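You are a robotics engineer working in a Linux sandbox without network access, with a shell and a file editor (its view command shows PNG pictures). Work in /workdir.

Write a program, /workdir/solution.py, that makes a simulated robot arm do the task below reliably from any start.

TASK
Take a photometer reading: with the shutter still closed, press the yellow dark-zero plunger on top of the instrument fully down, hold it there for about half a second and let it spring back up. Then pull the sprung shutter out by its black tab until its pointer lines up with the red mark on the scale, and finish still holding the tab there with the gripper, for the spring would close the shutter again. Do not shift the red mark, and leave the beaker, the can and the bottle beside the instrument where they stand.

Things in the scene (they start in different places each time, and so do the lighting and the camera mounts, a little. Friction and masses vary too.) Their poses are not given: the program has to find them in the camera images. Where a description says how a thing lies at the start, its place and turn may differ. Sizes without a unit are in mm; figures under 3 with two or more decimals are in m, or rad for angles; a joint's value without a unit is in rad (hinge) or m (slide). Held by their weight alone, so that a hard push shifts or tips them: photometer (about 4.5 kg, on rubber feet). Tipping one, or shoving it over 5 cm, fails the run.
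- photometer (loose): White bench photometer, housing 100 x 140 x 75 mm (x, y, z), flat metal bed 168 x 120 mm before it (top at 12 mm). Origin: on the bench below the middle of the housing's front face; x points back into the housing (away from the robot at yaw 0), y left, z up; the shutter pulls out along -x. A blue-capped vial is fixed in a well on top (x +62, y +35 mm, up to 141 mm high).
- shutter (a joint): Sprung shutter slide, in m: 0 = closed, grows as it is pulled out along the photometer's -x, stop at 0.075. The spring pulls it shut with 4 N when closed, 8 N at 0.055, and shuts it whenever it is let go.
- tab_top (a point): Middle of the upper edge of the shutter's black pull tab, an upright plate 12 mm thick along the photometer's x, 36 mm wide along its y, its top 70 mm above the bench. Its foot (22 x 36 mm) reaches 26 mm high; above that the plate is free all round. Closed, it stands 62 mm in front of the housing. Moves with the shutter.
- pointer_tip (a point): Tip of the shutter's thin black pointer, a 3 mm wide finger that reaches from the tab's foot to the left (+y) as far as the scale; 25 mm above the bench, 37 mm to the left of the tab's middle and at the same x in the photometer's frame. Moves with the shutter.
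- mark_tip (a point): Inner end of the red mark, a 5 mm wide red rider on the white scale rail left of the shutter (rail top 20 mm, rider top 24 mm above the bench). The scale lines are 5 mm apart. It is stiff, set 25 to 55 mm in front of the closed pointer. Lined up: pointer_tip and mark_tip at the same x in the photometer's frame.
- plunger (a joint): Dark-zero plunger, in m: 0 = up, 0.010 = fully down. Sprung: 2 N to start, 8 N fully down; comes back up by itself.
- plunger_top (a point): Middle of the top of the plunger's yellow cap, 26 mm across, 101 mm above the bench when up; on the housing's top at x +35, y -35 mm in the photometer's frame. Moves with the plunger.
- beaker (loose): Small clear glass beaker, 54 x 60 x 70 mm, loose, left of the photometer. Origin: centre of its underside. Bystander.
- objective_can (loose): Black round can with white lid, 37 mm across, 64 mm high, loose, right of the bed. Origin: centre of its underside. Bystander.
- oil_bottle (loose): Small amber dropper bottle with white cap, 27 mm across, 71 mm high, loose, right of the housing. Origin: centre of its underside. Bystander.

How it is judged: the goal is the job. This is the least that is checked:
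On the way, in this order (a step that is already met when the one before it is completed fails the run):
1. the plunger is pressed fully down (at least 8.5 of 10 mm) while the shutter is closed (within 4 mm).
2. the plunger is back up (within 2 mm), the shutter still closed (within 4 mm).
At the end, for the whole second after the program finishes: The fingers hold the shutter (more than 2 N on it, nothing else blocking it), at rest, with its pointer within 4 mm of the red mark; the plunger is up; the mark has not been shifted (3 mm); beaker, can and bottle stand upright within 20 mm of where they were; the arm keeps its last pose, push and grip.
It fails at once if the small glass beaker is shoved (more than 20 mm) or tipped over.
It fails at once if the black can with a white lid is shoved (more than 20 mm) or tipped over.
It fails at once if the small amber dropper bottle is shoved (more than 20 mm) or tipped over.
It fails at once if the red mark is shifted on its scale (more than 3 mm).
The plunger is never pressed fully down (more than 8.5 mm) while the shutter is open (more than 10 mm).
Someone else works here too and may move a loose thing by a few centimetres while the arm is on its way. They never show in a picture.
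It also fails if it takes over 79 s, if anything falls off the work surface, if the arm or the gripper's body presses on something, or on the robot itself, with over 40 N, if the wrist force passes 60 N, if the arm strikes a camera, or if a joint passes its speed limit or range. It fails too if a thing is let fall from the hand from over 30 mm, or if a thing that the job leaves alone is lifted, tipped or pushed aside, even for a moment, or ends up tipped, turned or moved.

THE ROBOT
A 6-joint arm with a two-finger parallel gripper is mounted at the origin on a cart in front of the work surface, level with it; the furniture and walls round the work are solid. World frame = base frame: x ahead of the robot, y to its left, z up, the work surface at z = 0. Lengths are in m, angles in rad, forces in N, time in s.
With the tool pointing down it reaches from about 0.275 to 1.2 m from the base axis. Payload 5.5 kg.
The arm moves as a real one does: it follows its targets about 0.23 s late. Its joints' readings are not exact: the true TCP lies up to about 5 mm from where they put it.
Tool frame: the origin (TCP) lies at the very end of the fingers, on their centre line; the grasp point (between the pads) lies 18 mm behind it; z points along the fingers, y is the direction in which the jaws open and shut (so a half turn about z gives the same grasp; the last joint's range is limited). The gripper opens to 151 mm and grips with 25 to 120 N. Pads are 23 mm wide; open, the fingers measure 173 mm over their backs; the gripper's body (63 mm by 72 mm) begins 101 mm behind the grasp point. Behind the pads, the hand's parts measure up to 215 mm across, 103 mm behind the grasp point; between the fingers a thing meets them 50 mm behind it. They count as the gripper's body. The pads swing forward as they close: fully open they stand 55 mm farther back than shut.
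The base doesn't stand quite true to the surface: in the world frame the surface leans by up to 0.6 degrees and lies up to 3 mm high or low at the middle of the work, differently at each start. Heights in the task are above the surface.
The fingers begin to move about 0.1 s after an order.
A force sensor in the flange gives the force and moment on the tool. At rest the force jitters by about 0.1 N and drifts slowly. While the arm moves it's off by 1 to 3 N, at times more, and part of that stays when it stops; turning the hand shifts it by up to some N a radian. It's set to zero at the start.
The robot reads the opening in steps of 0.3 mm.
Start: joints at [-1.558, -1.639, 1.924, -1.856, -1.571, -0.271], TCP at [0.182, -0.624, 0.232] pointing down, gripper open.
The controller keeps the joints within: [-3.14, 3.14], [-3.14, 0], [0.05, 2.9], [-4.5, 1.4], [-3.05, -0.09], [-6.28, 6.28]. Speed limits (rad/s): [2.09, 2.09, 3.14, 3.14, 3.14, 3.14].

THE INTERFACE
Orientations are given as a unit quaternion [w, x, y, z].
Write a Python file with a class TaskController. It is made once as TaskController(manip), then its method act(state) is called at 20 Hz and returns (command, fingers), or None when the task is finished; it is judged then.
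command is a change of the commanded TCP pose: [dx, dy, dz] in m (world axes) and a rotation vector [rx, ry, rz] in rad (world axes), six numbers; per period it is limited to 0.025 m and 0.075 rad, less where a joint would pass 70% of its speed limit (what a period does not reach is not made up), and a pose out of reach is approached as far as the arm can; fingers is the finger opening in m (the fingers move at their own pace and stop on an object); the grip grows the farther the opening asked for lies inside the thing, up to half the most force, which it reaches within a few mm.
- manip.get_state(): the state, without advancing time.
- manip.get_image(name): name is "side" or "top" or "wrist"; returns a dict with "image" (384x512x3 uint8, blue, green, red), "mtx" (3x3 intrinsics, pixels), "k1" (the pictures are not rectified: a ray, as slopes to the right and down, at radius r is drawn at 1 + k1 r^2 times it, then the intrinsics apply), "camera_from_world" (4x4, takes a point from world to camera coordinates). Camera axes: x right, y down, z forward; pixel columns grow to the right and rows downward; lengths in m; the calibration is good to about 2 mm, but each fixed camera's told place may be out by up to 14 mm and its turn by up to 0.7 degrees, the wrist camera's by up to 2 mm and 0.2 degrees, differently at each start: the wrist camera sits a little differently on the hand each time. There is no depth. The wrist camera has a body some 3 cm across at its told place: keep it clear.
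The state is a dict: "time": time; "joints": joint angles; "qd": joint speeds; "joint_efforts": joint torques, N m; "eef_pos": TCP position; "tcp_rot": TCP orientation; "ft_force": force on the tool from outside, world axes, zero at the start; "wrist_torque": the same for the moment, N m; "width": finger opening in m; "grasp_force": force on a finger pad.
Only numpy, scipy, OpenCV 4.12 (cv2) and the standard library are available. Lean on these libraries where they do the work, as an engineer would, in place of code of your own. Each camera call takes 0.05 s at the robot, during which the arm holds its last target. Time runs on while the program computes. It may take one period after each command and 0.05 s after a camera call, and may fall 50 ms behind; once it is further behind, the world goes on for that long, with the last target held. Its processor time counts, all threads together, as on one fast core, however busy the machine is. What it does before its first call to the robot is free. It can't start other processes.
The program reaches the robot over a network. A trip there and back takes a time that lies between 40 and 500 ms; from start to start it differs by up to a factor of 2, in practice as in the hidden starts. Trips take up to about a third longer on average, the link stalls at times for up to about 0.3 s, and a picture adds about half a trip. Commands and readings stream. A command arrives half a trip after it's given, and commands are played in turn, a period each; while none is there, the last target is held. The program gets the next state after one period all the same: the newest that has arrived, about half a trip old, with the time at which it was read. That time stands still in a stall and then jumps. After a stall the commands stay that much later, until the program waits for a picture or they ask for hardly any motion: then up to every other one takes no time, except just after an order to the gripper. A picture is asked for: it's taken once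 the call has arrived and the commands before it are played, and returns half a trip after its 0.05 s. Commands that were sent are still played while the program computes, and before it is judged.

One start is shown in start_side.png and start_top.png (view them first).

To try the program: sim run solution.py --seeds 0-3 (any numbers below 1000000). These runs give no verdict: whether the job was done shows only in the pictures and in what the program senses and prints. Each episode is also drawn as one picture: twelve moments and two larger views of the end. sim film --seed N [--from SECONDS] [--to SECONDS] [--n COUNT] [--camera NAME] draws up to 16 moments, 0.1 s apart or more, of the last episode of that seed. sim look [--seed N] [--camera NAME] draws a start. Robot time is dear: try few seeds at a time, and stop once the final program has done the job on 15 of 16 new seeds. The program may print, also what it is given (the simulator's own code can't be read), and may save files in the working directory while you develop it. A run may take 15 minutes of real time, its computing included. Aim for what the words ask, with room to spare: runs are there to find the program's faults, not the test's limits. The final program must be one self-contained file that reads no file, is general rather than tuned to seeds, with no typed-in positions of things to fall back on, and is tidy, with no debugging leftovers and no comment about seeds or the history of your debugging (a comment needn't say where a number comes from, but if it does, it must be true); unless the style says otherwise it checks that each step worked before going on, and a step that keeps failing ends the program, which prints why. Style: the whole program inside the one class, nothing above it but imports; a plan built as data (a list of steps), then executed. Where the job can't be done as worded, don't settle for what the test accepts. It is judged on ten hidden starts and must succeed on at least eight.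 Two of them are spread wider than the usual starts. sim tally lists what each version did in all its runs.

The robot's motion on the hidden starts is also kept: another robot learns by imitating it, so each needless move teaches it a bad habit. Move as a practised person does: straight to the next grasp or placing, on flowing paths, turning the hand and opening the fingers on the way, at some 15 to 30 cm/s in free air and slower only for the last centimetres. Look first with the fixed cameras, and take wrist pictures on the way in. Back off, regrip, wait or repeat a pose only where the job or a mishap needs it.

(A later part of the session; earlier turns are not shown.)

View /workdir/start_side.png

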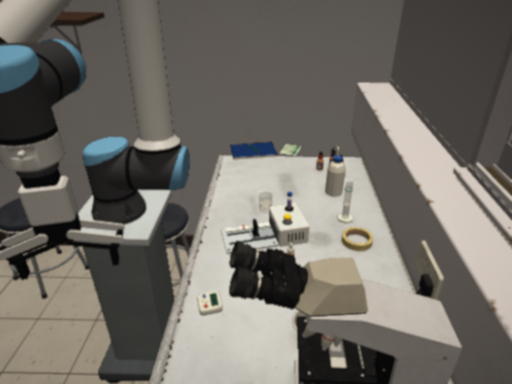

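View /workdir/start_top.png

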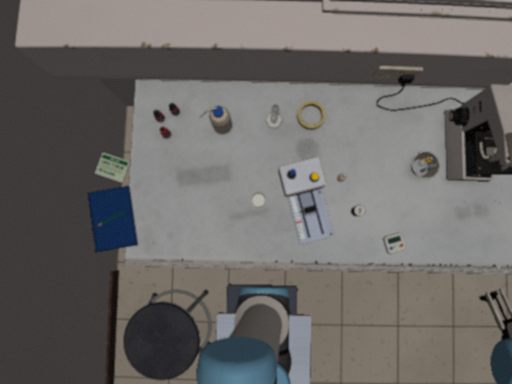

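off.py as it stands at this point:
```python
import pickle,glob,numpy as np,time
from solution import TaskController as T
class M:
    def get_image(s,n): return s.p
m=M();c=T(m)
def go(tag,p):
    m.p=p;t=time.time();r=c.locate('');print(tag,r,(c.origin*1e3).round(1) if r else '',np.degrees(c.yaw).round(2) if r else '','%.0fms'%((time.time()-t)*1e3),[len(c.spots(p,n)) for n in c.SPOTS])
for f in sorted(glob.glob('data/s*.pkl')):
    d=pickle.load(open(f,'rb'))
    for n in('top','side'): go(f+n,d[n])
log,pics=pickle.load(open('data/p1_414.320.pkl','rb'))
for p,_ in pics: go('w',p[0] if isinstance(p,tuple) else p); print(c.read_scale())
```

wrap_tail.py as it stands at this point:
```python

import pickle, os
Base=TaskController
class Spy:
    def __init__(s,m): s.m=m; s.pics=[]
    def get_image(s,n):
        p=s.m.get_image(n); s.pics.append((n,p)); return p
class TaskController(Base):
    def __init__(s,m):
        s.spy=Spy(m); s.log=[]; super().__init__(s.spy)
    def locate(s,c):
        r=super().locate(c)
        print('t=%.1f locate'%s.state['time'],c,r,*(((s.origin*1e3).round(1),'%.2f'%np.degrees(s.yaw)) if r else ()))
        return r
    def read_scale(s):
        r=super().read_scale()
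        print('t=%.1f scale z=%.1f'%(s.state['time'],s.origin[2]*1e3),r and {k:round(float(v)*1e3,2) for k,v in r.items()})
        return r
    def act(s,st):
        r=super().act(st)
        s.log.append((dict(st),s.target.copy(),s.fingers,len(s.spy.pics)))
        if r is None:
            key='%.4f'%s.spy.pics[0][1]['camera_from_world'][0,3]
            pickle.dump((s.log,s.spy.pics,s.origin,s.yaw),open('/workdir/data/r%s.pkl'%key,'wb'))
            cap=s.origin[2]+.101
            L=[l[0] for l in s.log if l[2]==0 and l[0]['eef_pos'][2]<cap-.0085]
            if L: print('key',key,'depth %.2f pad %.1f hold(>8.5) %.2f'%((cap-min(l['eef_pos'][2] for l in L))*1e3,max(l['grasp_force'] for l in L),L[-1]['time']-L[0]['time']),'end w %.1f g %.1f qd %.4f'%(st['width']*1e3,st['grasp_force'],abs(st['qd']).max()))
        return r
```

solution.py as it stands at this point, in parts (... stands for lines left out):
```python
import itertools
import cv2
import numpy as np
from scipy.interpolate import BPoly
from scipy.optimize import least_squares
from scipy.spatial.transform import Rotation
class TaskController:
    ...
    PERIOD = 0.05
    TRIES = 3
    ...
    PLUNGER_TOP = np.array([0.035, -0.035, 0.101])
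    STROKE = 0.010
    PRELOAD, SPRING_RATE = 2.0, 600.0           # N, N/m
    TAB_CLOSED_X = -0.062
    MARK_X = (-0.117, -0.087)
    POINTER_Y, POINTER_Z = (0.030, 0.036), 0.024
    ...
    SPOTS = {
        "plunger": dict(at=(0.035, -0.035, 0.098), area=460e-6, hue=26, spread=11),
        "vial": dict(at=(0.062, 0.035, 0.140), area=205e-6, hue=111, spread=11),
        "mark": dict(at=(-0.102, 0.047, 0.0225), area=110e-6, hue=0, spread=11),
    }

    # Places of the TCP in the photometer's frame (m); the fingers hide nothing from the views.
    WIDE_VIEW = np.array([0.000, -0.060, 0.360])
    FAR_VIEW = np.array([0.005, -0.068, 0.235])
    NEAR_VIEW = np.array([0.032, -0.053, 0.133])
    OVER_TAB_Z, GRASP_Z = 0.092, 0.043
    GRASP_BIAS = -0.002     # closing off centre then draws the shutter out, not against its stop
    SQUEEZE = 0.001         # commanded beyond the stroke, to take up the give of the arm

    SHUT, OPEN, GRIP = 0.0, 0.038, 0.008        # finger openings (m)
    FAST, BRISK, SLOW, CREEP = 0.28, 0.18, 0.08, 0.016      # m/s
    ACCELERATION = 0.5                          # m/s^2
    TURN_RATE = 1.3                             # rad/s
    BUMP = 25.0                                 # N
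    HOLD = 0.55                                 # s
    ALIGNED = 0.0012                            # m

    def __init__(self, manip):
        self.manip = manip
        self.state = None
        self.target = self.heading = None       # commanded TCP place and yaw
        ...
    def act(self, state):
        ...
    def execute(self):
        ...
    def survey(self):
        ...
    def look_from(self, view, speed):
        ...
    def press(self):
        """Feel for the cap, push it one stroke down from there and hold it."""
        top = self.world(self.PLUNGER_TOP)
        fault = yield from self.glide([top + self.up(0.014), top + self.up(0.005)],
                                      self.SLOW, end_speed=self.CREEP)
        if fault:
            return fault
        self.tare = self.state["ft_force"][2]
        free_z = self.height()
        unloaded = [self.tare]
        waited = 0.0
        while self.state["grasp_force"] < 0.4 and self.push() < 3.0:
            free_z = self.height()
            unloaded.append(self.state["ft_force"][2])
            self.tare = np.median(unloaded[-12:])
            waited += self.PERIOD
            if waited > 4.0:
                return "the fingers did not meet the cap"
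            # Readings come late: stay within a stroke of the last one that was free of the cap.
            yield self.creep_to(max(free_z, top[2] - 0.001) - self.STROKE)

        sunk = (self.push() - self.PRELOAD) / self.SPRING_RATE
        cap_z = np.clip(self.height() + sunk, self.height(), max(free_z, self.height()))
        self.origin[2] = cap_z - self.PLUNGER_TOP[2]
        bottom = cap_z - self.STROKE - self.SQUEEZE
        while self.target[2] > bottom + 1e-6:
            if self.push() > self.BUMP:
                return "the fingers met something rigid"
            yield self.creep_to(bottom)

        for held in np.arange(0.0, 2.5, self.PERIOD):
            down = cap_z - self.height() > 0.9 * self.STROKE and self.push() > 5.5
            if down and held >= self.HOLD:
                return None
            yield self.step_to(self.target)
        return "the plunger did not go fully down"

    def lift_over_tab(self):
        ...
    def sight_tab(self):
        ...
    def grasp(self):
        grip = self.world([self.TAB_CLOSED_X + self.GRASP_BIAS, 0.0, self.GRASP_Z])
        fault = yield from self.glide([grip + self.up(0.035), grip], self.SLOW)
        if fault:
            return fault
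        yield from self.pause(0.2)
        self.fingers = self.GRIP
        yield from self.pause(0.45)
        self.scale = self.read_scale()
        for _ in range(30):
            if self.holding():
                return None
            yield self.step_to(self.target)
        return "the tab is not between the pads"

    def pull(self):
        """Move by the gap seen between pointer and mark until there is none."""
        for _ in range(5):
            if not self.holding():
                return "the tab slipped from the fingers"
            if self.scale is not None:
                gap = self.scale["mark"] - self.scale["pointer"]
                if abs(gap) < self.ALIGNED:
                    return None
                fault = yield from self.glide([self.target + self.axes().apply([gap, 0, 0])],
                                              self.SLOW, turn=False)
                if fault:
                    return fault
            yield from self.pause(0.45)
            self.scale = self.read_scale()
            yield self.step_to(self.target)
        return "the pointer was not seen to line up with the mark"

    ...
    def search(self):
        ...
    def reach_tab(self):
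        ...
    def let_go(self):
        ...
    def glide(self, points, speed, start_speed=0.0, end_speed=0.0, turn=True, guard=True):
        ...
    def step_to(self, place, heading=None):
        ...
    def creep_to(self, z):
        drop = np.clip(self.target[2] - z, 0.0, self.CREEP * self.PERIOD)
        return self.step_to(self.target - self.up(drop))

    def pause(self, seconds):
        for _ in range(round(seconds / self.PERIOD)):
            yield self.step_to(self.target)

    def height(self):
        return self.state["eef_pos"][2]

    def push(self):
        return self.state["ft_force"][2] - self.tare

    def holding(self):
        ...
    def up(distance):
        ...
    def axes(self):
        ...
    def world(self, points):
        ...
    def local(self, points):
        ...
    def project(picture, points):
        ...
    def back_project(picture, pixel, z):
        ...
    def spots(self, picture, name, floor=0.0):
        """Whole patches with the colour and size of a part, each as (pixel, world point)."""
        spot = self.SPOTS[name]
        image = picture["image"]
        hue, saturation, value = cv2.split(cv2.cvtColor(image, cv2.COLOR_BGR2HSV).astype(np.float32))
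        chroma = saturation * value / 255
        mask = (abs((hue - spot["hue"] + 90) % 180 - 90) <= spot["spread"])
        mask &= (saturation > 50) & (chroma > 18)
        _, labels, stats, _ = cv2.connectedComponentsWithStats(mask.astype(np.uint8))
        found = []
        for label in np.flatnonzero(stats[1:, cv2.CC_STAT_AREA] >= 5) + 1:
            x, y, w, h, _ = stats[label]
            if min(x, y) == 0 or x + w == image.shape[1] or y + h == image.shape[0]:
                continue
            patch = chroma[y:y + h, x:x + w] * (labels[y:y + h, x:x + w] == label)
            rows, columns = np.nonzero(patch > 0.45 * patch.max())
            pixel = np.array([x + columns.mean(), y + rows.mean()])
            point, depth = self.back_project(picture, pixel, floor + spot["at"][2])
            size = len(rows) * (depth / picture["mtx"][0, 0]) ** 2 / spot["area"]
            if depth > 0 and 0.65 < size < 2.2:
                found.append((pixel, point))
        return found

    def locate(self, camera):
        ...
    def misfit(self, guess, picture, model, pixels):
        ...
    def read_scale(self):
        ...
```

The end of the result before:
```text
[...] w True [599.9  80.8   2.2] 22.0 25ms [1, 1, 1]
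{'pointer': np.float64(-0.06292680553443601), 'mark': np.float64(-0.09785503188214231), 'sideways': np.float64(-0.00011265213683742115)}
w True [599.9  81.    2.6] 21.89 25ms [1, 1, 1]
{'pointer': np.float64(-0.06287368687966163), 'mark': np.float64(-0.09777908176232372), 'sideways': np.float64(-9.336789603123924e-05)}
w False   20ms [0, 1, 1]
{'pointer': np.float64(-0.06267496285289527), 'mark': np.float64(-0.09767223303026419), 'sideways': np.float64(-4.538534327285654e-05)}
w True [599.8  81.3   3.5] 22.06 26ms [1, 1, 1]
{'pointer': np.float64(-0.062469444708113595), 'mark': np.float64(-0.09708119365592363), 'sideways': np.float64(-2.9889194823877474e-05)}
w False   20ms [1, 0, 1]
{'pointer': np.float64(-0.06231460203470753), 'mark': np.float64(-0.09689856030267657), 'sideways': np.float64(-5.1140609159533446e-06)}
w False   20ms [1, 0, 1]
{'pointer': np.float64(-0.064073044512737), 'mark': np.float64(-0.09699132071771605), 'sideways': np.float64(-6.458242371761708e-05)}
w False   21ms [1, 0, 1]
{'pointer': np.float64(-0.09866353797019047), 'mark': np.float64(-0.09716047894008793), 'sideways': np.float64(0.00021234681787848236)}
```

```bash
cd /workdir; sed 's/            if depth > 0 and/            if 260<pixel[0]<320 and 150<pixel[1]<240: print(name,pixel.round(),round(size,2),end=" | ")\n            if depth > 0 and/' solution.py > tmp.py; python3 - <<'E'
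import pickle,glob
from tmp import TaskController as T
c=T(None)
for f in sorted(glob.glob('data/s*.pkl')):
    d=pickle.load(open(f,'rb'))
    for n in ('plunger','vial'): c.spots(d['side'],n)
    print()
E
cat solution.py wrap_tail.py > dev.py; sim run dev.py --seeds 2-5
```

```text
plunger [297. 223.] 0.61 | vial [311. 202.] 0.72 | 
plunger [294. 180.] 0.75 | plunger [309. 211.] 0.39 | vial [293. 160.] 0.52 | 
plunger [275. 201.] 0.58 | plunger [277. 234.] 0.26 | vial [282. 180.] 0.57 | 
plunger [274. 212.] 0.58 | vial [289. 192.] 0.73 | 
plunger [288. 214.] 0.71 | vial [302. 195.] 0.64 | 
plunger [295. 196.] 0.67 | plunger [298. 228.] 0.21 | vial [306. 177.] 0.69 | 
plunger [299. 225.] 0.67 | vial [308. 202.] 0.72 | 
plunger [287. 184.] 0.62 | plunger [278. 217.] 0.11 | vial [298. 168.] 0.83 | 
seed 2: ran (14.75 s)
  peaks (forces smoothed over 0.04 s; joint_speed as a share of its limit): {'wrist_N': 11.54, 'joint_speed': 0.24}
  printed:
    t=0.0 locate top True [ 6.451e+02 -1.014e+02 -1.000e-01] -19.90
    t=3.2 locate wrist True [ 6.389e+02 -1.066e+02 -5.000e-01] -19.51
    t=4.6 locate wrist True [ 6.388e+02 -1.067e+02 -4.000e-01] -19.62
    t=8.9 scale z=1.7 {'pointer': -61.86, 'mark': -105.07, 'sideways': 0.41}
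    t=10.9 scale z=1.7 {'pointer': -61.99, 'mark': -105.2, 'sideways': 0.51}
    t=12.6 scale z=1.7 {'pointer': -104.4, 'mark': -105.3, 'sideways': 0.32}
    Done: dark zero pressed, shutter held at the mark.
    key 0.0337 depth 10.37 pad 5.2 hold(>8.5) 0.43 end w 9.5 g 49.6 qd 0.0011
seed 3: ran (18.91 s)
  peaks (forces smoothed over 0.04 s; joint_speed as a share of its limit): {'wrist_N': 12.44, 'joint_speed': 0.28}
  printed:
    t=0.0 locate top True [ 5.477e+02 -2.510e+01 -1.000e-01] 4.40
    t=3.2 locate wrist False
    approach: the wrist camera does not show the photometer
    t=4.9 locate wrist True [ 5.513e+02 -1.400e+01  5.000e-01] 4.15
    t=6.5 locate wrist True [ 5.517e+02 -1.410e+01  5.000e-01] 4.31
    t=7.9 locate wrist True [552.  -13.9   0.8] 4.29
    t=12.1 scale z=1.1 {'pointer': -60.65, 'mark': -88.69, 'sideways': 0.57}
    t=14.1 scale z=1.1 {'pointer': -61.99, 'mark': -90.01, 'sideways': 0.14}
    t=15.6 scale z=1.1 {'pointer': -88.88, 'mark': -90.09, 'sideways': 0.15}
    t=16.7 scale z=1.1 {'pointer': -91.06, 'mark': -90.16, 'sideways': 0.16}
    Done: dark zero pressed, shutter held at the mark.
    key 0.0141 depth 10.29 pad 5.8 hold(>8.5) 0.39 end w 9.5 g 48.5 qd 0.0007
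seed 4: ran (16.43 s)
  peaks (forces smoothed over 0.04 s; joint_speed as a share of its limit): {'wrist_N': 12.03, 'joint_speed': 0.26}
  printed:
    t=0.0 locate top True [ 5.985e+02 -5.690e+01 -2.000e-01] -20.49
    t=3.2 locate wrist True [615.  -64.9   3.1] -19.70
    t=4.8 locate wrist True [615.3 -64.7   4.2] -19.68
    t=9.2 scale z=5.8 {'pointer': -61.79, 'mark': -105.03, 'sideways': 0.63}
    t=11.3 scale z=5.8 {'pointer': -62.36, 'mark': -105.24, 'sideways': 0.26}
    t=13.0 scale z=5.8 {'pointer': -104.34, 'mark': -105.54, 'sideways': 0.18}
    t=14.2 scale z=5.8 {'pointer': -105.86, 'mark': -105.5, 'sideways': 0.14}
    Done: dark zero pressed, shutter held at the mark.
    key 0.0308 depth 10.37 pad 5.3 hold(>8.5) 0.36 end w 9.5 g 49.9 qd 0.0011
seed 5: ran (16.3 s)
  peaks (forces smoothed over 0.04 s; joint_speed as a share of its limit): {'wrist_N': 14.44, 'joint_speed': 0.27}
  printed:
    t=0.0 locate top True [ 6.169e+02  3.570e+01 -2.000e-01] -10.86
    t=3.7 locate wrist True [ 6.25e+02  3.80e+01 -1.00e-01] -10.40
    t=5.4 locate wrist True [ 6.25e+02  3.81e+01 -1.00e-01] -10.36
    t=10.1 scale z=2.0 {'pointer': -61.99, 'mark': -88.92, 'sideways': 0.92}
    t=12.2 scale z=2.0 {'pointer': -61.98, 'mark': -88.93, 'sideways': -0.13}
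    t=13.9 scale z=2.0 {'pointer': -87.99, 'mark': -88.97, 'sideways': -0.17}
    Done: dark zero pressed, shutter held at the mark.
    key 0.0252 depth 10.26 pad 6.4 hold(>8.5) 0.42 end w 9.5 g 50.1 qd 0.0017
seed 2 drawn, picture: /workdir/pics/film_16_2.png
seed 3 drawn, picture: /workdir/pics/film_16_3.png
seed 4 drawn, picture: /workdir/pics/film_16_4.png
seed 5 drawn, picture: /workdir/pics/film_16_5.png
4 run
```

View /workdir/pics/film_16_3.png

```bash
cd /workdir; cat > v3.py <<'E'
import pickle,cv2,numpy as np,sys
np.set_printoptions(precision=1,suppress=True,linewidth=200)
log,pics,o,yaw=pickle.load(open('data/r%s.pkl'%sys.argv[1],'rb'))
ims=[p[1]['image'] for p in pics]
while len(ims)%3: ims.append(ims[0]*0)
cv2.imwrite('a.png',np.vstack([np.hstack(ims[i:i+3]) for i in range(0,len(ims),3)]))
a,b=float(sys.argv[2]),float(sys.argv[3])
for i,(st,p,w,n) in enumerate(log):
    if a<st['time']<b: print(i,n,'%.2f'%st['time'],p*1e3,(st['eef_pos'])*1e3,st['ft_force'],'%.0f %.1f %.1f'%(w*1e3,st['width']*1e3,st['grasp_force']))
E
python3 v3.py 0.0141 8.5 17.5
```

View /workdir/a.png

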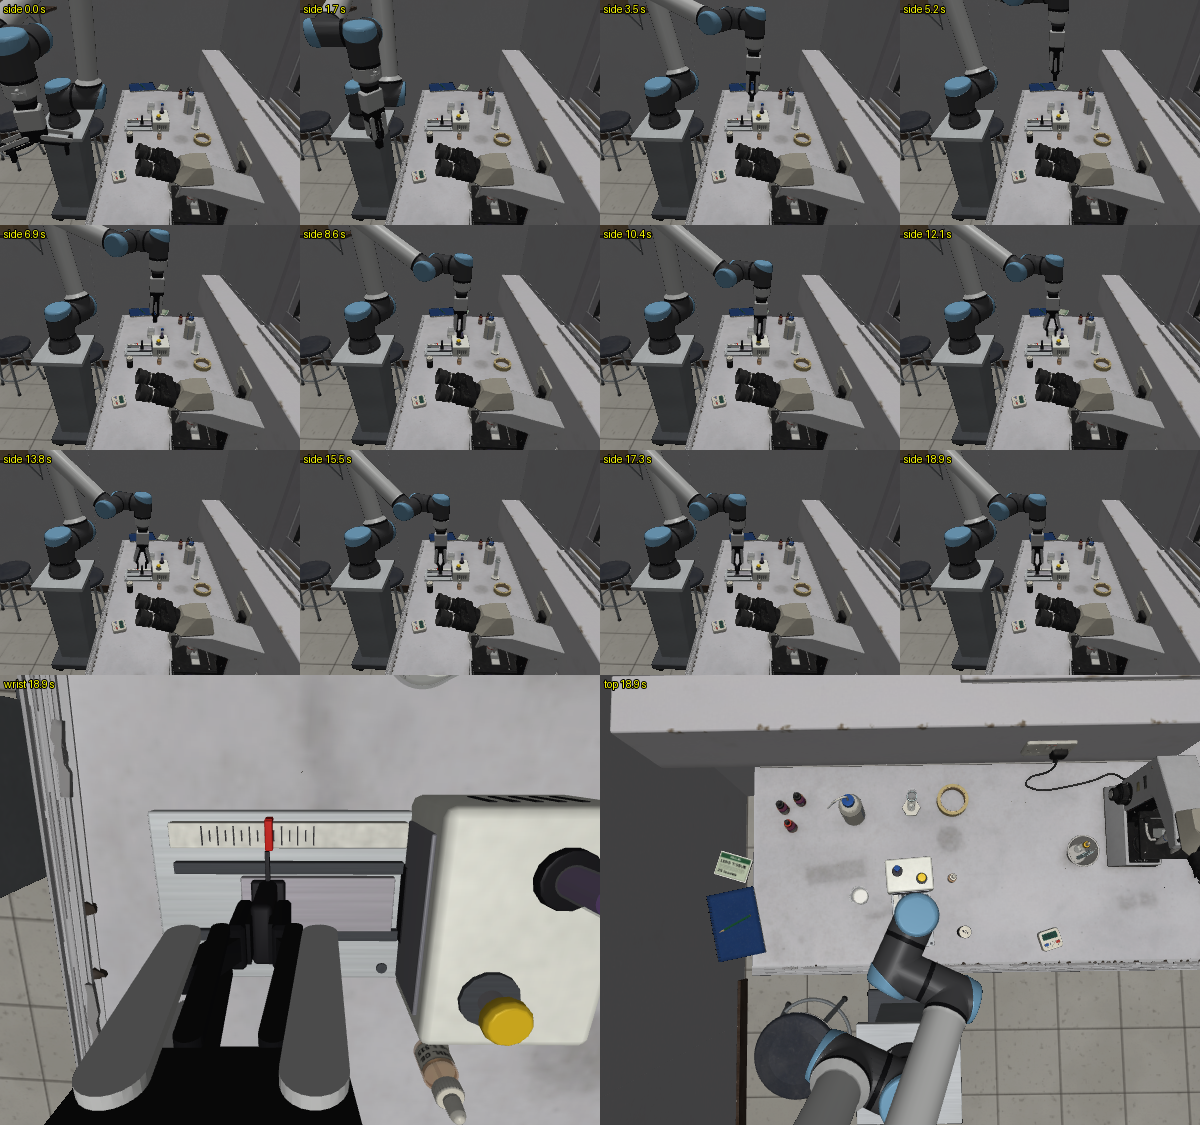

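```text
120 5 8.53 [587.9 -61.9 130.9] [586.9 -64.9 135.7] [-1.5 -1.4 -1.4] 0 0.0 0.0
121 5 8.55 [588.1 -59.3 128.2] [587.  -64.9 135.3] [-1.7 -1.8 -1.4] 0 0.0 0.0
122 5 8.55 [588.4 -56.6 125.2] [587.  -64.9 135.3] [-1.7 -1.8 -1.4] 0 0.0 0.0
123 5 8.60 [588.7 -54.  122.2] [587.2 -64.8 134.7] [-1.4 -1.1 -1.2] 0 0.0 0.0
124 5 8.65 [589.  -51.6 119. ] [587.3 -64.7 134.3] [-1.3 -1.2 -0.8] 0 -0.0 0.0
125 5 8.79 [589.2 -49.4 115.7] [587.5 -64.6 133.7] [-1.5 -0.8 -0.7] 0 0.0 0.0
126 5 8.81 [589.4 -47.5 112.2] [587.5 -64.6 133.7] [-1.5 -1.4 -1. ] 0 -0.0 0.0
127 5 8.85 [589.5 -46.5 109.1] [587.6 -64.5 133.6] [-1.7 -1.4 -0.7] 0 0.0 0.0
128 5 8.90 [589.5 -46.2 107.2] [587.6 -64.2 133.2] [-1.8 -1.3 -0.8] 0 0.0 0.0
129 5 8.97 [589.5 -46.2 106.8] [587.7 -63.5 132.5] [-1.1 -1.7 -0.8] 0 -0.0 0.0
130 5 9.02 [589.5 -46.2 106.8] [587.9 -62.5 131.5] [-1.3 -1.9 -0.4] 0 0.0 0.0
131 5 9.07 [589.5 -46.2 106.8] [588.1 -61.1 130. ] [-1.4 -1.1 -0.5] 0 -0.0 0.0
132 5 9.11 [589.5 -46.2 106.8] [588.2 -59.7 128.5] [-1.3 -1.5 -0.6] 0 0.0 0.0
133 5 9.16 [589.5 -46.2 106.8] [588.4 -57.8 126.3] [-1.8 -2.  -0.5] 0 0.0 0.0
134 5 9.21 [589.5 -46.2 106.8] [588.7 -55.7 123.7] [-2.1 -1.9  0. ] 0 0.0 0.0
135 5 9.26 [589.5 -46.2 106.8] [588.9 -53.7 120.9] [-2.  -1.6 -0.2] 0 0.0 0.0
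136 5 9.31 [589.5 -46.2 106.8] [589.1 -51.8 118. ] [-1.9 -1.4 -0.5] 0 0.0 0.0
137 5 9.38 [589.5 -46.2 106. ] [589.2 -49.5 113.9] [-1.9 -1.5 -1.5] 0 -0.0 0.0
138 5 9.43 [589.5 -46.2 105.2] [589.3 -48.5 111.8] [-2.1 -1.1 -0.8] 0 0.0 0.0
139 5 9.48 [589.5 -46.2 104.4] [589.3 -47.7 110.2] [-1.8 -1.9 -0.3] 0 0.0 0.0
140 5 9.53 [589.5 -46.2 103.6] [589.4 -47.2 109.1] [-1.6 -1.5  0.1] 0 0.0 0.0
141 5 9.58 [589.5 -46.2 102.8] [589.4 -46.9 108.3] [-1.4 -1.5 -0.6] 0 0.0 0.0
142 5 9.62 [589.5 -46.2 102. ] [589.4 -46.7 107.9] [-1.3 -1.3 -0.6] 0 0.0 0.0
143 5 9.68 [589.5 -46.2 101.2] [589.5 -46.5 107.5] [-1.3 -1.8 -0.7] 0 0.0 0.0
144 5 9.72 [589.5 -46.2 100.4] [589.5 -46.4 107.3] [-1.4 -1.6 -0.1] 0 0.0 0.0
145 5 9.76 [589.5 -46.2  99.6] [589.5 -46.4 107.1] [-1.4 -1.6  0.1] 0 0.0 0.0
146 5 9.81 [589.5 -46.2  98.8] [589.5 -46.3 106.7] [-1.6 -1.7 -0.5] 0 0.0 0.0
147 5 9.85 [589.5 -46.2  98. ] [589.6 -46.3 106.3] [-1.5 -1.5 -0.4] 0 -0.0 0.0
148 5 9.90 [589.5 -46.2  97.2] [589.6 -46.3 105.8] [-1.6 -1.8 -0.1] 0 0.0 0.0
149 5 9.95 [589.5 -46.2  96.4] [589.6 -46.3 105.2] [-1.4 -1.7  0.2] 0 -0.0 0.0
150 5 10.03 [589.5 -46.2  95.6] [589.5 -46.2 104.2] [-1.5 -1.3 -0.2] 0 -0.0 0.0
151 5 10.07 [589.5 -46.2  94.8] [589.5 -46.2 103.7] [-1.3 -0.9 -0.6] 0 0.0 0.0
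152 5 10.10 [589.5 -46.2  94. ] [589.5 -46.2 103.4] [-0.9 -1.1 -0.6] 0 -0.0 0.0
153 5 10.12 [589.5 -46.2  93.2] [589.5 -46.2 103.2] [-1.7 -1.4 -0.7] 0 0.0 0.0
154 5 10.17 [589.5 -46.2  92.5] [589.6 -46.2 102.5] [-1.2 -1.5 -0.2] 0 -0.0 0.0
155 5 10.22 [589.5 -46.2  91.7] [589.6 -46.3 101.9] [-1.8 -1.7  1.8] 0 -0.0 1.1
156 5 10.28 [589.5 -46.2  91.1] [589.7 -46.3 101.1] [-1.9 -1.8  1.9] 0 -0.0 1.3
157 5 10.32 [589.5 -46.2  91.1] [589.7 -46.3 100.4] [-2.9 -1.3  2.2] 0 -0.0 1.5
158 5 10.40 [589.5 -46.2  91.1] [589.7 -46.3  99.3] [-2.7 -1.   2.4] 0 -0.0 1.8
159 5 10.45 [589.5 -46.2  91.1] [589.7 -46.3  98.5] [-3.3 -1.   3.3] 0 -0.0 2.0
160 5 10.49 [589.5 -46.2  91.1] [589.8 -46.3  97.9] [-3.8 -1.2  4.4] 0 -0.0 2.2
161 5 10.54 [589.5 -46.2  91.1] [589.8 -46.3  97.1] [-2.8 -0.4  4.9] 0 -0.0 2.4
162 5 10.59 [589.5 -46.2  91.1] [589.8 -46.3  96.3] [-3.2 -0.4  4.5] 0 -0.0 2.6
163 5 10.64 [589.5 -46.2  91.1] [589.8 -46.3  95.6] [-3.3 -0.9  4.7] 0 -0.0 2.8
164 5 10.69 [589.5 -46.2  91.1] [589.8 -46.3  94.8] [-3.  -1.   5.2] 0 -0.0 3.0
165 5 10.74 [589.5 -46.2  91.1] [589.8 -46.3  94.1] [-2.7 -0.8  5.4] 0 -0.0 3.2
166 5 10.82 [589.5 -46.2  91.1] [589.9 -46.3  93.1] [-2.9 -0.7  6.4] 0 -0.0 3.5
167 5 10.87 [589.5 -46.2  91.1] [589.9 -46.3  92.6] [-3.2 -0.8  6.4] 0 -0.0 3.6
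168 5 10.90 [589.5 -46.2  92.4] [589.9 -46.3  92.4] [-3.4 -0.9  6.6] 0 -0.0 3.6
169 5 10.95 [589.5 -46.2  94.9] [589.9 -46.3  92.1] [-3.7 -0.1  6.8] 0 -0.0 3.7
170 5 11.00 [589.5 -46.2  98.6] [589.9 -46.3  92. ] [-3.1 -0.4  7.2] 0 -0.0 3.8
171 5 11.07 [589.5 -46.2 102.6] [590.  -46.3  91.9] [-4.4 -0.2  9.6] 0 -0.0 5.1
172 5 11.08 [589.5 -46.2 106.6] [590.  -46.4  91.9] [-4.2  0.   9.7] 0 -0.0 5.2
173 5 11.16 [589.5 -46.2 108.1] [590.  -46.4  91.8] [-4.9 -0.  10.8] 0 -0.0 5.6
174 5 11.21 [588.1 -45.8 113.1] [590.  -46.4  91.8] [-4.9  0.1 11.1] 0 -0.0 5.8
175 5 11.26 [583.4 -44.5 117.4] [590.  -46.4  91.8] [-5.1 -0.1 11.4] 38 -0.0 5.9
176 5 11.32 [576.6 -42.6 120.5] [590.  -46.4  91.8] [-5.7 -0.1 10.9] 38 -0.0 5.8
177 5 11.37 [568.2 -40.3 122.5] [590.  -46.3  91.9] [-4.3  0.1  8.4] 38 -0.0 4.3
178 5 11.40 [559.6 -37.9 123.5] [589.8 -46.3  92.1] [-3.2 -0.4  5.8] 38 -0.0 3.5
179 5 11.43 [550.9 -35.5 123.7] [589.8 -46.3  92.5] [-3.2 -0.5  5.4] 38 -0.0 3.4
180 5 11.48 [542.2 -33.1 123.3] [589.8 -46.3  93.8] [-3.8 -0.7  4.1] 38 -0.0 3.0
181 5 11.53 [533.6 -30.7 122.3] [589.8 -46.3  95.3] [-2.7 -0.8  3.8] 38 -0.0 2.6
182 5 11.53 [525.1 -28.3 120.7] [589.7 -46.3  95.7] [-3.2 -0.6  3.8] 38 -0.0 2.5
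183 5 11.58 [516.7 -26.  118.4] [589.7 -46.3  98.2] [-3.3 -0.7  2.9] 38 -0.0 1.8
184 5 11.63 [508.6 -23.7 115.2] [589.6 -46.3 100.8] [-2.6 -1.4  1.5] 38 -0.0 1.1
185 5 11.78 [501.7 -21.8 111.3] [585.9 -45.3 110.3] [-1.2 -2.2 -1. ] 38 10.2 0.0
186 5 11.80 [496.5 -20.3 107.1] [584.8 -45.  111.4] [-0.7 -1.7 -1.3] 38 13.1 0.0
187 5 11.85 [493.  -19.3 102.7] [580.7 -43.8 114.6] [ 0.  -1.6 -1.1] 38 21.0 0.0
188 5 11.90 [491.1 -18.8  98.8] [575.2 -42.3 117.3] [-0.1 -1.6 -0.4] 38 28.9 0.0
189 5 11.92 [490.4 -18.6  95.7] [573.1 -41.7 118. ] [-0.1 -1.4 -0.2] 38 31.5 0.0
190 5 11.95 [490.2 -18.6  93.8] [568.8 -40.5 119.4] [ 0.3 -1.4 -0.7] 38 36.7 0.0
191 5 12.00 [490.2 -18.6  93.1] [561.7 -38.6 120.8] [-0.9 -1.1 -0.8] 38 38.0 0.0
192 5 12.08 [490.2 -18.6  93.1] [548.8 -35.  121.7] [-1.1 -1.4 -0.2] 38 38.0 0.0
193 6 12.13 [490.1 -18.5  91.9] [540.7 -32.8 121.4] [-0.8 -1.2 -0.3] 38 38.0 0.0
194 6 12.77 [490.  -18.5  89.4] [490.9 -18.8  94.5] [-1.8 -1.8 -0.3] 38 38.0 0.0
195 6 12.82 [489.9 -18.4  85.6] [490.7 -18.7  94. ] [-2.  -1.4 -0.5] 38 38.0 0.0
196 6 12.82 [489.8 -18.3  81.6] [490.6 -18.7  93.9] [-1.9 -1.5 -0.3] 38 38.0 0.0
197 6 12.88 [489.7 -18.2  77.6] [490.5 -18.7  93.7] [-2.  -1.3 -0.5] 38 38.0 0.0
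198 6 12.93 [489.7 -18.2  73.6] [490.4 -18.6  93.5] [-1.9 -1.6 -0.9] 38 38.0 0.0
199 6 12.99 [489.6 -18.1  69.6] [490.3 -18.6  93.3] [-1.8 -1.3 -0.9] 38 38.0 0.0
200 6 13.05 [489.6 -18.1  65.6] [490.3 -18.6  93.2] [-1.6 -1.3 -0.7] 38 38.0 0.0
201 6 13.11 [489.6 -18.1  61.6] [490.3 -18.6  93. ] [-1.8 -1.7 -0.5] 38 38.0 0.0
202 6 13.16 [489.5 -18.1  57.6] [490.3 -18.6  92.3] [-1.8 -1.3 -0.4] 38 38.0 0.0
203 6 13.21 [489.5 -18.1  53.6] [490.3 -18.5  91. ] [-1.7 -1.  -0.2] 38 38.0 0.0
204 6 13.27 [489.5 -18.1  49.6] [490.1 -18.5  89.2] [-2.2 -1.8 -0.9] 38 38.0 0.0
205 6 13.32 [489.5 -18.1  46.5] [490.1 -18.4  87.2] [-1.8 -1.8  0.2] 38 38.0 0.0
206 6 13.36 [489.5 -18.1  44.7] [490.1 -18.4  85.3] [-1.2 -1.5 -0.7] 38 38.0 0.0
207 6 13.41 [489.5 -18.1  44.1] [490.  -18.4  82.8] [-1.5 -1.9 -0.4] 38 38.0 0.0
208 6 13.46 [489.5 -18.1  44.1] [489.9 -18.3  80.1] [-1.4 -1.5  0.1] 38 38.0 0.0
209 6 13.47 [489.5 -18.1  44.1] [489.9 -18.3  79.2] [-1.4 -1.8  0. ] 38 38.0 0.0
210 6 13.53 [489.5 -18.1  44.1] [489.9 -18.3  76.1] [-1.1 -1.4 -0.9] 38 38.0 0.0
211 6 13.57 [489.5 -18.1  44.1] [489.8 -18.3  72.7] [-1.7 -1.4 -1.5] 38 38.0 0.0
212 6 13.65 [489.5 -18.1  44.1] [489.8 -18.2  67.3] [-0.8 -1.1 -0.4] 38 38.0 0.0
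213 6 13.70 [489.5 -18.1  44.1] [489.8 -18.2  63.5] [-1.5 -1.6 -0.3] 8 38.0 0.0
214 6 13.77 [489.5 -18.1  44.1] [489.7 -18.2  58.4] [-2.6 -2.2  0.2] 8 38.0 0.0
215 6 13.82 [489.5 -18.1  44.1] [489.6 -18.1  54.9] [-1.  -2.1 -0.6] 8 38.0 0.0
216 6 13.88 [489.5 -18.1  44.1] [489.5 -18.1  51.4] [-1.6 -1.9 -1.5] 8 38.0 0.0
217 6 13.93 [489.5 -18.1  44.1] [489.5 -18.1  49.2] [-1.4 -1.1 -1. ] 8 38.0 0.0
218 6 13.97 [489.5 -18.1  44.1] [489.4 -18.   47.6] [-1.9 -1.1 -1.4] 8 38.0 0.0
219 6 13.99 [489.5 -18.1  44.1] [489.4 -18.   47.2] [-1.6 -1.5 -0.6] 8 38.0 0.0
220 6 14.04 [489.5 -18.1  44.1] [489.4 -18.   46.1] [-1.8 -1.3 -0.8] 8 38.0 0.0
221 6 14.09 [489.5 -18.1  44.1] [489.4 -18.   45.5] [-2.2 -1.1 -1. ] 8 38.0 0.0
222 7 14.12 [489.5 -18.1  44.1] [489.5 -18.   45.1] [-1.7 -1.  -0.9] 8 36.4 0.0
223 7 14.66 [488.3 -18.1  44.1] [490.5 -18.1  44.9] [0.3 2.5 8.2] 8 9.5 49.1
224 7 14.71 [485.8 -18.3  44.1] [490.5 -18.1  44.9] [0.3 2.5 8. ] 8 9.5 49.2
225 7 14.76 [482.  -18.6  44.1] [490.5 -18.1  44.9] [0.3 2.3 8.1] 8 9.5 49.2
226 7 14.80 [478.  -18.9  44.1] [490.5 -18.1  44.9] [0.4 2.4 8.3] 8 9.5 49.2
227 7 14.85 [474.1 -19.2  44.1] [490.5 -18.1  44.9] [0.1 2.6 8.3] 8 9.5 49.2
228 7 14.93 [470.1 -19.5  44.1] [490.5 -18.1  44.9] [0.3 2.4 8.4] 8 9.5 49.2
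229 7 14.93 [466.1 -19.8  44.1] [490.5 -18.1  44.9] [0.3 2.4 8.4] 8 9.5 49.2
230 7 14.93 [463.3 -20.   44.1] [490.5 -18.1  44.9] [0.3 2.4 8.4] 8 9.5 49.2
231 7 14.93 [461.9 -20.1  44.1] [490.5 -18.1  44.9] [0.3 2.4 8.4] 8 9.5 49.2
232 7 14.93 [461.6 -20.2  44.1] [490.5 -18.1  44.9] [0.3 2.4 8.4] 8 9.5 49.2
233 7 15.18 [461.6 -20.2  44.1] [490.3 -18.2  44.9] [3.3 2.2 5.5] 8 9.5 48.8
234 7 15.22 [461.6 -20.2  44.1] [489.7 -18.2  44.9] [3.3 2.2 5.7] 8 9.5 48.8
235 7 15.28 [461.6 -20.2  44.1] [488.4 -18.3  44.9] [2.7 2.1 5.4] 8 9.5 48.8
236 7 15.34 [461.6 -20.2  44.1] [486.6 -18.4  44.9] [3.5 1.9 5.4] 8 9.5 48.8
237 7 15.39 [461.6 -20.2  44.1] [485.3 -18.5  44.9] [4.3 2.  4.4] 8 9.5 48.7
238 7 15.42 [461.6 -20.2  44.1] [484.4 -18.6  44.9] [4.4 1.9 4. ] 8 9.5 48.7
239 7 15.44 [461.6 -20.2  44.1] [483.5 -18.6  44.8] [4.  0.9 3.3] 8 9.5 48.7
240 7 15.49 [461.6 -20.2  44.1] [481.1 -18.8  44.8] [4.4 2.  3. ] 8 9.5 48.6
241 7 15.54 [461.6 -20.2  44.1] [478.2 -19.   44.8] [4.8 1.9 2.8] 8 9.5 48.6
242 8 15.55 [461.6 -20.2  44.1] [477.7 -19.1  44.8] [4.7 1.9 2.4] 8 9.5 48.6
243 8 16.18 [460.5 -20.2  44.1] [462.7 -20.2  44.8] [5.1 0.8 2.3] 8 9.5 48.5
244 8 16.24 [460.4 -20.2  44.1] [462.7 -20.2  44.8] [5.3 1.3 2.1] 8 9.5 48.5
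245 8 16.29 [460.4 -20.2  44.1] [462.7 -20.2  44.8] [4.9 1.1 2.4] 8 9.5 48.5
246 8 16.33 [460.4 -20.2  44.1] [462.6 -20.2  44.8] [5.  1.1 2.5] 8 9.5 48.5
247 8 16.38 [460.4 -20.2  44.1] [462.6 -20.2  44.8] [5.1 1.1 2.2] 8 9.5 48.5
248 8 16.43 [460.4 -20.2  44.1] [462.6 -20.2  44.8] [4.5 1.4 2.6] 8 9.5 48.5
249 8 16.49 [460.4 -20.2  44.1] [462.6 -20.2  44.8] [4.8 1.1 2.4] 8 9.5 48.5
250 8 16.54 [460.4 -20.2  44.1] [462.6 -20.2  44.8] [4.7 1.  2.6] 8 9.5 48.5
251 8 16.58 [460.4 -20.2  44.1] [462.6 -20.2  44.8] [4.6 1.1 2.2] 8 9.5 48.5
252 8 16.63 [460.4 -20.2  44.1] [462.6 -20.2  44.8] [5.  1.2 2.5] 8 9.5 48.5
253 8 16.68 [460.4 -20.2  44.1] [462.4 -20.2  44.8] [4.9 1.  2.2] 8 9.5 48.5
254 9 16.71 [460.4 -20.2  44.1] [462.3 -20.2  44.8] [4.8 0.8 2.5] 8 9.5 48.5
255 9 17.25 [460.4 -20.2  44.1] [461.4 -20.3  44.8] [4.5 1.6 2.4] 8 9.5 48.5
```

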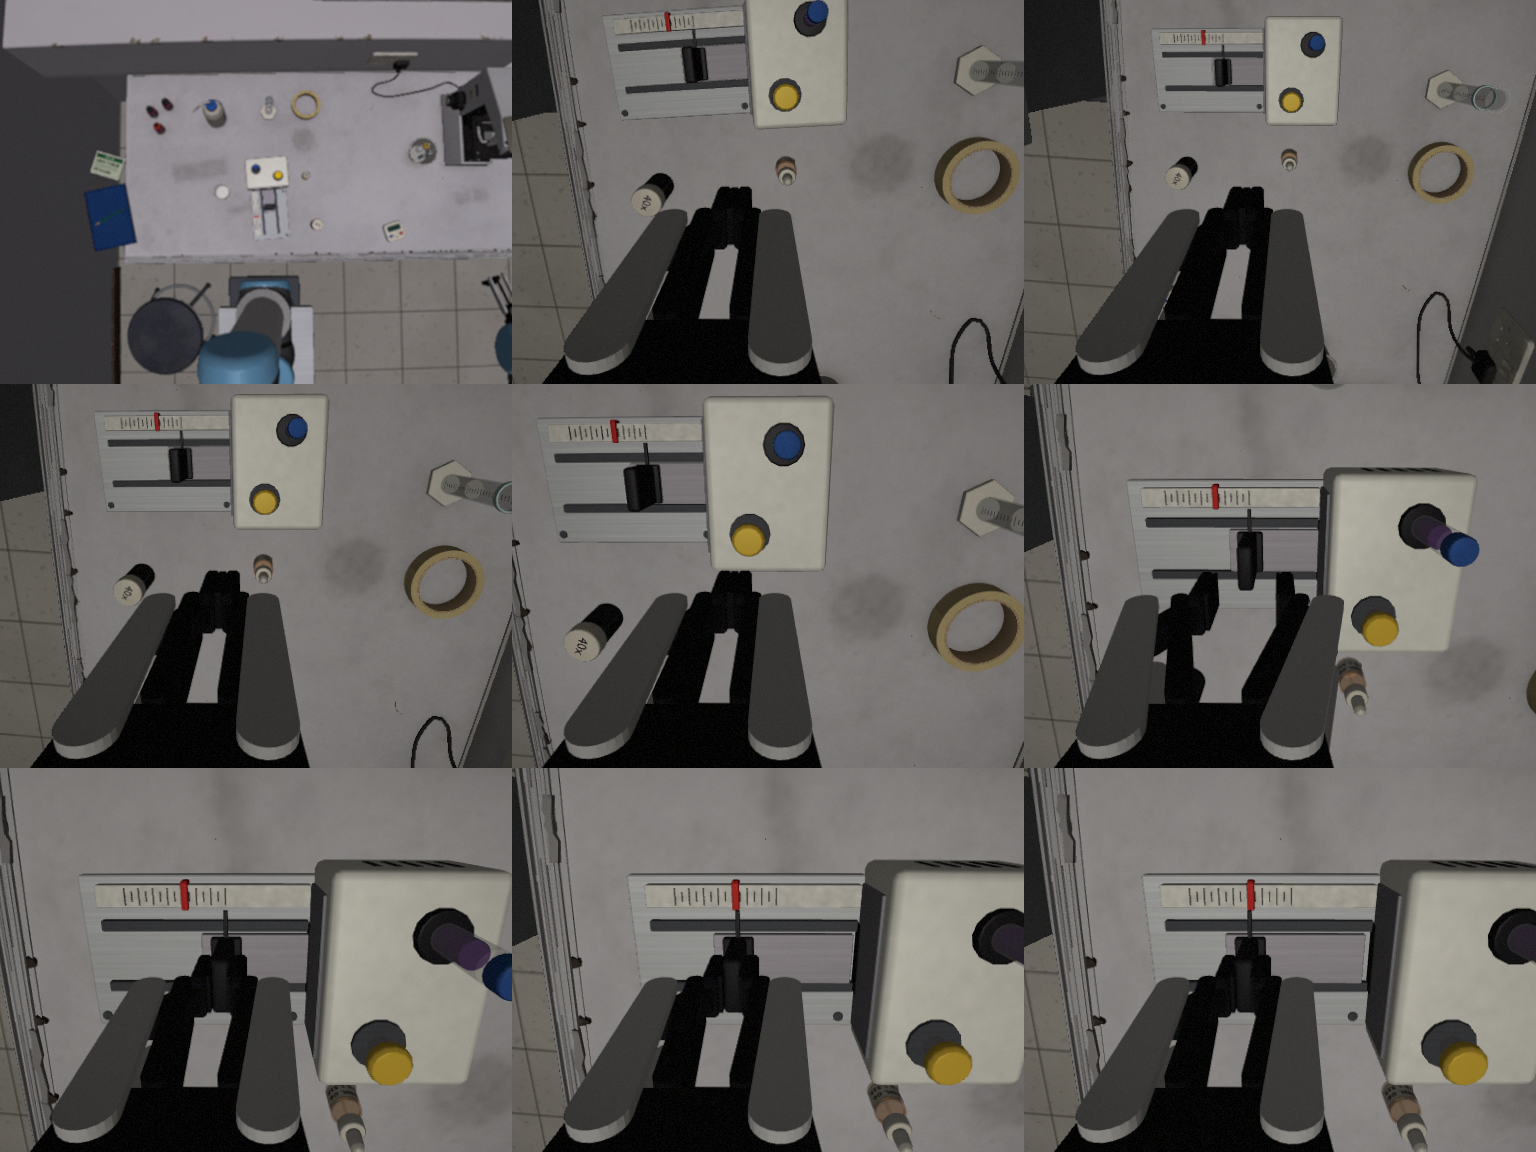

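```bash
cd /workdir; python3 - <<'E'
s=open('solution.py').read()
def rep(a,b):
    global s
    assert s.count(a)==1,a
    s=s.replace(a,b)
rep("[0.005, -0.068, 0.235]","[0.010, -0.038, 0.240]")
rep("[0.000, -0.060, 0.360]","[0.000, -0.030, 0.360]")
rep("0.65 < size","0.45 < size")
rep("HOLD = 0.55 ","HOLD = 0.6  ")
rep("top + self.up(0.014), top + self.up(0.005)]","top + self.up(0.016), top + self.up(0.006)]")
rep("yield self.creep_to(max(free_z, top[2] - 0.001) - self.STROKE)","yield self.creep_to(np.clip(free_z, top[2] - 0.001, top[2] + 0.005) - self.STROKE)")
rep("""            yield from self.pause(0.45)
            self.scale = self.read_scale()
            yield self""","""            yield from self.settle()
            self.scale = self.read_scale()
            yield self""")
rep("""    def height(self):""","""    def settle(self):
        for _ in range(40):
            yield self.step_to(self.target)
            arrived = np.linalg.norm(self.state["eef_pos"] - self.target) < 0.003
            if arrived and np.abs(self.state["qd"]).max() < 0.01:
                return

    def height(self):""")
open('solution.py','w').write(s)
s=open('wrap_tail.py').read()
rep("if l[2]==0 and l[0]['eef_pos'][2]<cap-.0085","if l[0]['width']<.002 and l[0]['eef_pos'][2]<cap-.0095")
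rep("hold(>8.5)","hold(>9.5)")
rep("            key=","            s.spy.get_image('top')\n            key=")
rep("import pickle, os","import pickle, os\nnp.set_printoptions(suppress=True)")
open('wrap_tail.py','w').write(s)
E
mkdir -p old; mv data/r*.pkl old/
cat > v4.py <<'E'
import pickle,cv2,numpy as np,glob
ims=[]
for f in sorted(glob.glob('data/r*.pkl')):
    log,pics,o,yaw=pickle.load(open(f,'rb'))
    a,b=[cv2.resize(p[1]['image'][110:270,180:380],None,fx=2.4,fy=2.4,interpolation=cv2.INTER_CUBIC) for p in (pics[0],pics[-1])]
    g=a.copy();g[...,2]=b[...,2];g=cv2.convertScaleAbs(g,alpha=1.3);cv2.putText(g,f[6:-4],(5,20),0,.6,(0,0,255),2);ims.append(g)
while len(ims)%4: ims.append(ims[0]*0)
cv2.imwrite('a.png',np.vstack([np.hstack(ims[i:i+4]) for i in range(0,len(ims),4)]))
E
cat solution.py wrap_tail.py > dev.py; sim run dev.py --seeds 6-13 | grep -v drawn; python3 v4.py
```

View /workdir/a.png

```text
seed 6: ran (17.43 s)
  peaks (forces smoothed over 0.04 s; joint_speed as a share of its limit): {'wrist_N': 15.53, 'joint_speed': 0.26}
  printed:
    t=0.0 locate top True [ 617.4 -140.8    0.2] -5.09
    t=3.3 locate wrist True [ 623.7 -138.9    3.5] -5.77
    t=5.1 locate wrist True [ 623.9 -138.7    4.8] -5.71
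    t=9.5 scale z=4.1 {'pointer': -62.6, 'mark': -118.08, 'sideways': -0.23}
    t=11.7 scale z=4.1 {'pointer': -62.28, 'mark': -117.51, 'sideways': -0.06}
    t=14.4 scale z=4.1 {'pointer': -116.75, 'mark': -116.96, 'sideways': 0.23}
    Done: dark zero pressed, shutter held at the mark.
    key -0.0118 depth 10.19 pad 7.1 hold(>9.5) 0.58 end w 9.5 g 51.3 qd 0.0008
seed 7: ran (16.54 s)
  peaks (forces smoothed over 0.04 s; joint_speed as a share of its limit): {'wrist_N': 12.48, 'joint_speed': 0.29}
  printed:
    t=0.0 locate top True [595.2 116.1  -0.2] -13.14
    t=3.9 locate wrist True [600.5 117.6   2.4] -13.06
    t=5.7 locate wrist True [600.4 117.8   3.8] -13.10
    t=9.7 scale z=5.5 {'pointer': -61.44, 'mark': -95.88, 'sideways': 0.96}
    t=11.7 scale z=5.5 {'pointer': -62.91, 'mark': -96.51, 'sideways': 0.31}
    t=13.7 scale z=5.5 {'pointer': -96.29, 'mark': -96.5, 'sideways': 0.39}
    Done: dark zero pressed, shutter held at the mark.
    key -0.0068 depth 10.34 pad 5.7 hold(>9.5) 0.50 end w 9.5 g 49.3 qd 0.0012
seed 8: ran (17.07 s)
  peaks (forces smoothed over 0.04 s; joint_speed as a share of its limit): {'wrist_N': 16.83, 'joint_speed': 0.3}
  printed:
    t=0.0 locate top True [547.6 112.1   0.2] 13.57
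    t=3.9 locate wrist True [552.1 121.    1.8] 14.18
    t=5.6 locate wrist True [552.  120.9   2. ] 14.20
    t=9.8 scale z=3.0 {'pointer': -62.24, 'mark': -113.6, 'sideways': 0.21}
    t=11.9 scale z=3.0 {'pointer': -62.57, 'mark': -113.43, 'sideways': 0.12}
    t=14.3 scale z=3.0 {'pointer': -112.78, 'mark': -113.57, 'sideways': 0.1}
    Done: dark zero pressed, shutter held at the mark.
    key 0.0126 depth 10.57 pad 4.1 hold(>9.5) 0.62 end w 9.5 g 50.0 qd 0.0013
seed 9: ran (16.11 s)
  peaks (forces smoothed over 0.04 s; joint_speed as a share of its limit): {'wrist_N': 23.04, 'joint_speed': 0.27}
  printed:
    t=0.0 locate top True [570.7   9.5   0.1] 13.16
    t=3.6 locate wrist True [564.1   5.3   2. ] 13.75
    t=5.1 locate wrist True [564.    4.8   2.5] 13.74
    t=9.3 scale z=1.3 {'pointer': -62.97, 'mark': -109.96, 'sideways': 0.09}
    t=11.4 scale z=1.3 {'pointer': -61.98, 'mark': -108.97, 'sideways': -0.46}
    t=13.5 scale z=1.3 {'pointer': -108.28, 'mark': -108.82, 'sideways': -0.74}
    Done: dark zero pressed, shutter held at the mark.
    key 0.0300 depth 9.95 pad 10.5 hold(>9.5) 0.59 end w 9.5 g 52.3 qd 0.0006
seed 10: ran (16.44 s)
  peaks (forces smoothed over 0.04 s; joint_speed as a share of its limit): {'wrist_N': 11.4, 'joint_speed': 0.28}
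  printed:
    t=0.0 locate top True [550.1   1.8  -0.1] -17.25
    t=3.5 locate wrist True [554.3  -4.3   1.8] -16.69
    t=5.0 locate wrist True [554.5  -4.6   2.2] -16.64
    t=9.3 scale z=4.4 {'pointer': -62.45, 'mark': -103.04, 'sideways': 0.78}
    t=11.6 scale z=4.4 {'pointer': -63.92, 'mark': -102.51, 'sideways': 0.12}
    t=13.7 scale z=4.4 {'pointer': -101.92, 'mark': -102.66, 'sideways': 0.22}
    Done: dark zero pressed, shutter held at the mark.
    key 0.0131 depth 10.50 pad 5.2 hold(>9.5) 0.59 end w 9.5 g 50.4 qd 0.0008
seed 11: ran (15.68 s)
  peaks (forces smoothed over 0.04 s; joint_speed as a share of its limit): {'wrist_N': 16.44, 'joint_speed': 0.28}
  printed:
    t=0.0 locate top True [536.5 -35.1  -0.3] -21.85
    t=3.3 locate wrist True [559.6 -36.7  -0.9] -22.02
    t=5.1 locate wrist True [559.7 -37.7  -1.3] -22.23
    t=9.0 scale z=1.0 {'pointer': -61.71, 'mark': -90.96, 'sideways': 1.58}
    t=11.1 scale z=1.0 {'pointer': -61.59, 'mark': -90.78, 'sideways': 0.07}
    t=13.0 scale z=1.0 {'pointer': -90.14, 'mark': -91.26, 'sideways': 0.02}
    Done: dark zero pressed, shutter held at the mark.
    key 0.0105 depth 10.39 pad 5.6 hold(>9.5) 0.56 end w 9.5 g 48.6 qd 0.0004
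seed 12: ran (17.82 s)
  peaks (forces smoothed over 0.04 s; joint_speed as a share of its limit): {'wrist_N': 11.61, 'joint_speed': 0.26}
  printed:
    t=0.0 locate top True [657.2  39.7  -0.2] -16.10
    t=3.8 locate wrist True [662.5  30.6   3.5] -15.05
    t=5.7 locate wrist True [662.5  30.8   5.3] -15.08
    t=10.0 scale z=5.4 {'pointer': -61.09, 'mark': -96.62, 'sideways': 0.83}
    t=12.4 scale z=5.4 {'pointer': -62.18, 'mark': -97.53, 'sideways': 0.26}
    t=14.8 scale z=5.4 {'pointer': -97.47, 'mark': -97.59, 'sideways': 0.1}
    Done: dark zero pressed, shutter held at the mark.
    key 0.0040 depth 10.28 pad 5.4 hold(>9.5) 0.57 end w 9.5 g 48.1 qd 0.0012
seed 13: ran (16.35 s)
  peaks (forces smoothed over 0.04 s; joint_speed as a share of its limit): {'wrist_N': 14.42, 'joint_speed': 0.31}
  printed:
    t=0.0 locate top True [568.1 183.7  -0.1] -12.39
    t=4.0 locate wrist True [556.7 173.6   2. ] -11.40
    t=5.6 locate wrist True [556.5 173.5   2.8] -11.35
    t=9.7 scale z=3.6 {'pointer': -62.38, 'mark': -90.1, 'sideways': 0.59}
    t=11.8 scale z=3.6 {'pointer': -62.09, 'mark': -89.94, 'sideways': 0.09}
    t=13.7 scale z=3.6 {'pointer': -89.06, 'mark': -89.88, 'sideways': 0.26}
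    Done: dark zero pressed, shutter held at the mark.
    key 0.0416 depth 10.50 pad 5.0 hold(>9.5) 0.55 end w 9.5 g 50.2 qd 0.0004
8 run
```

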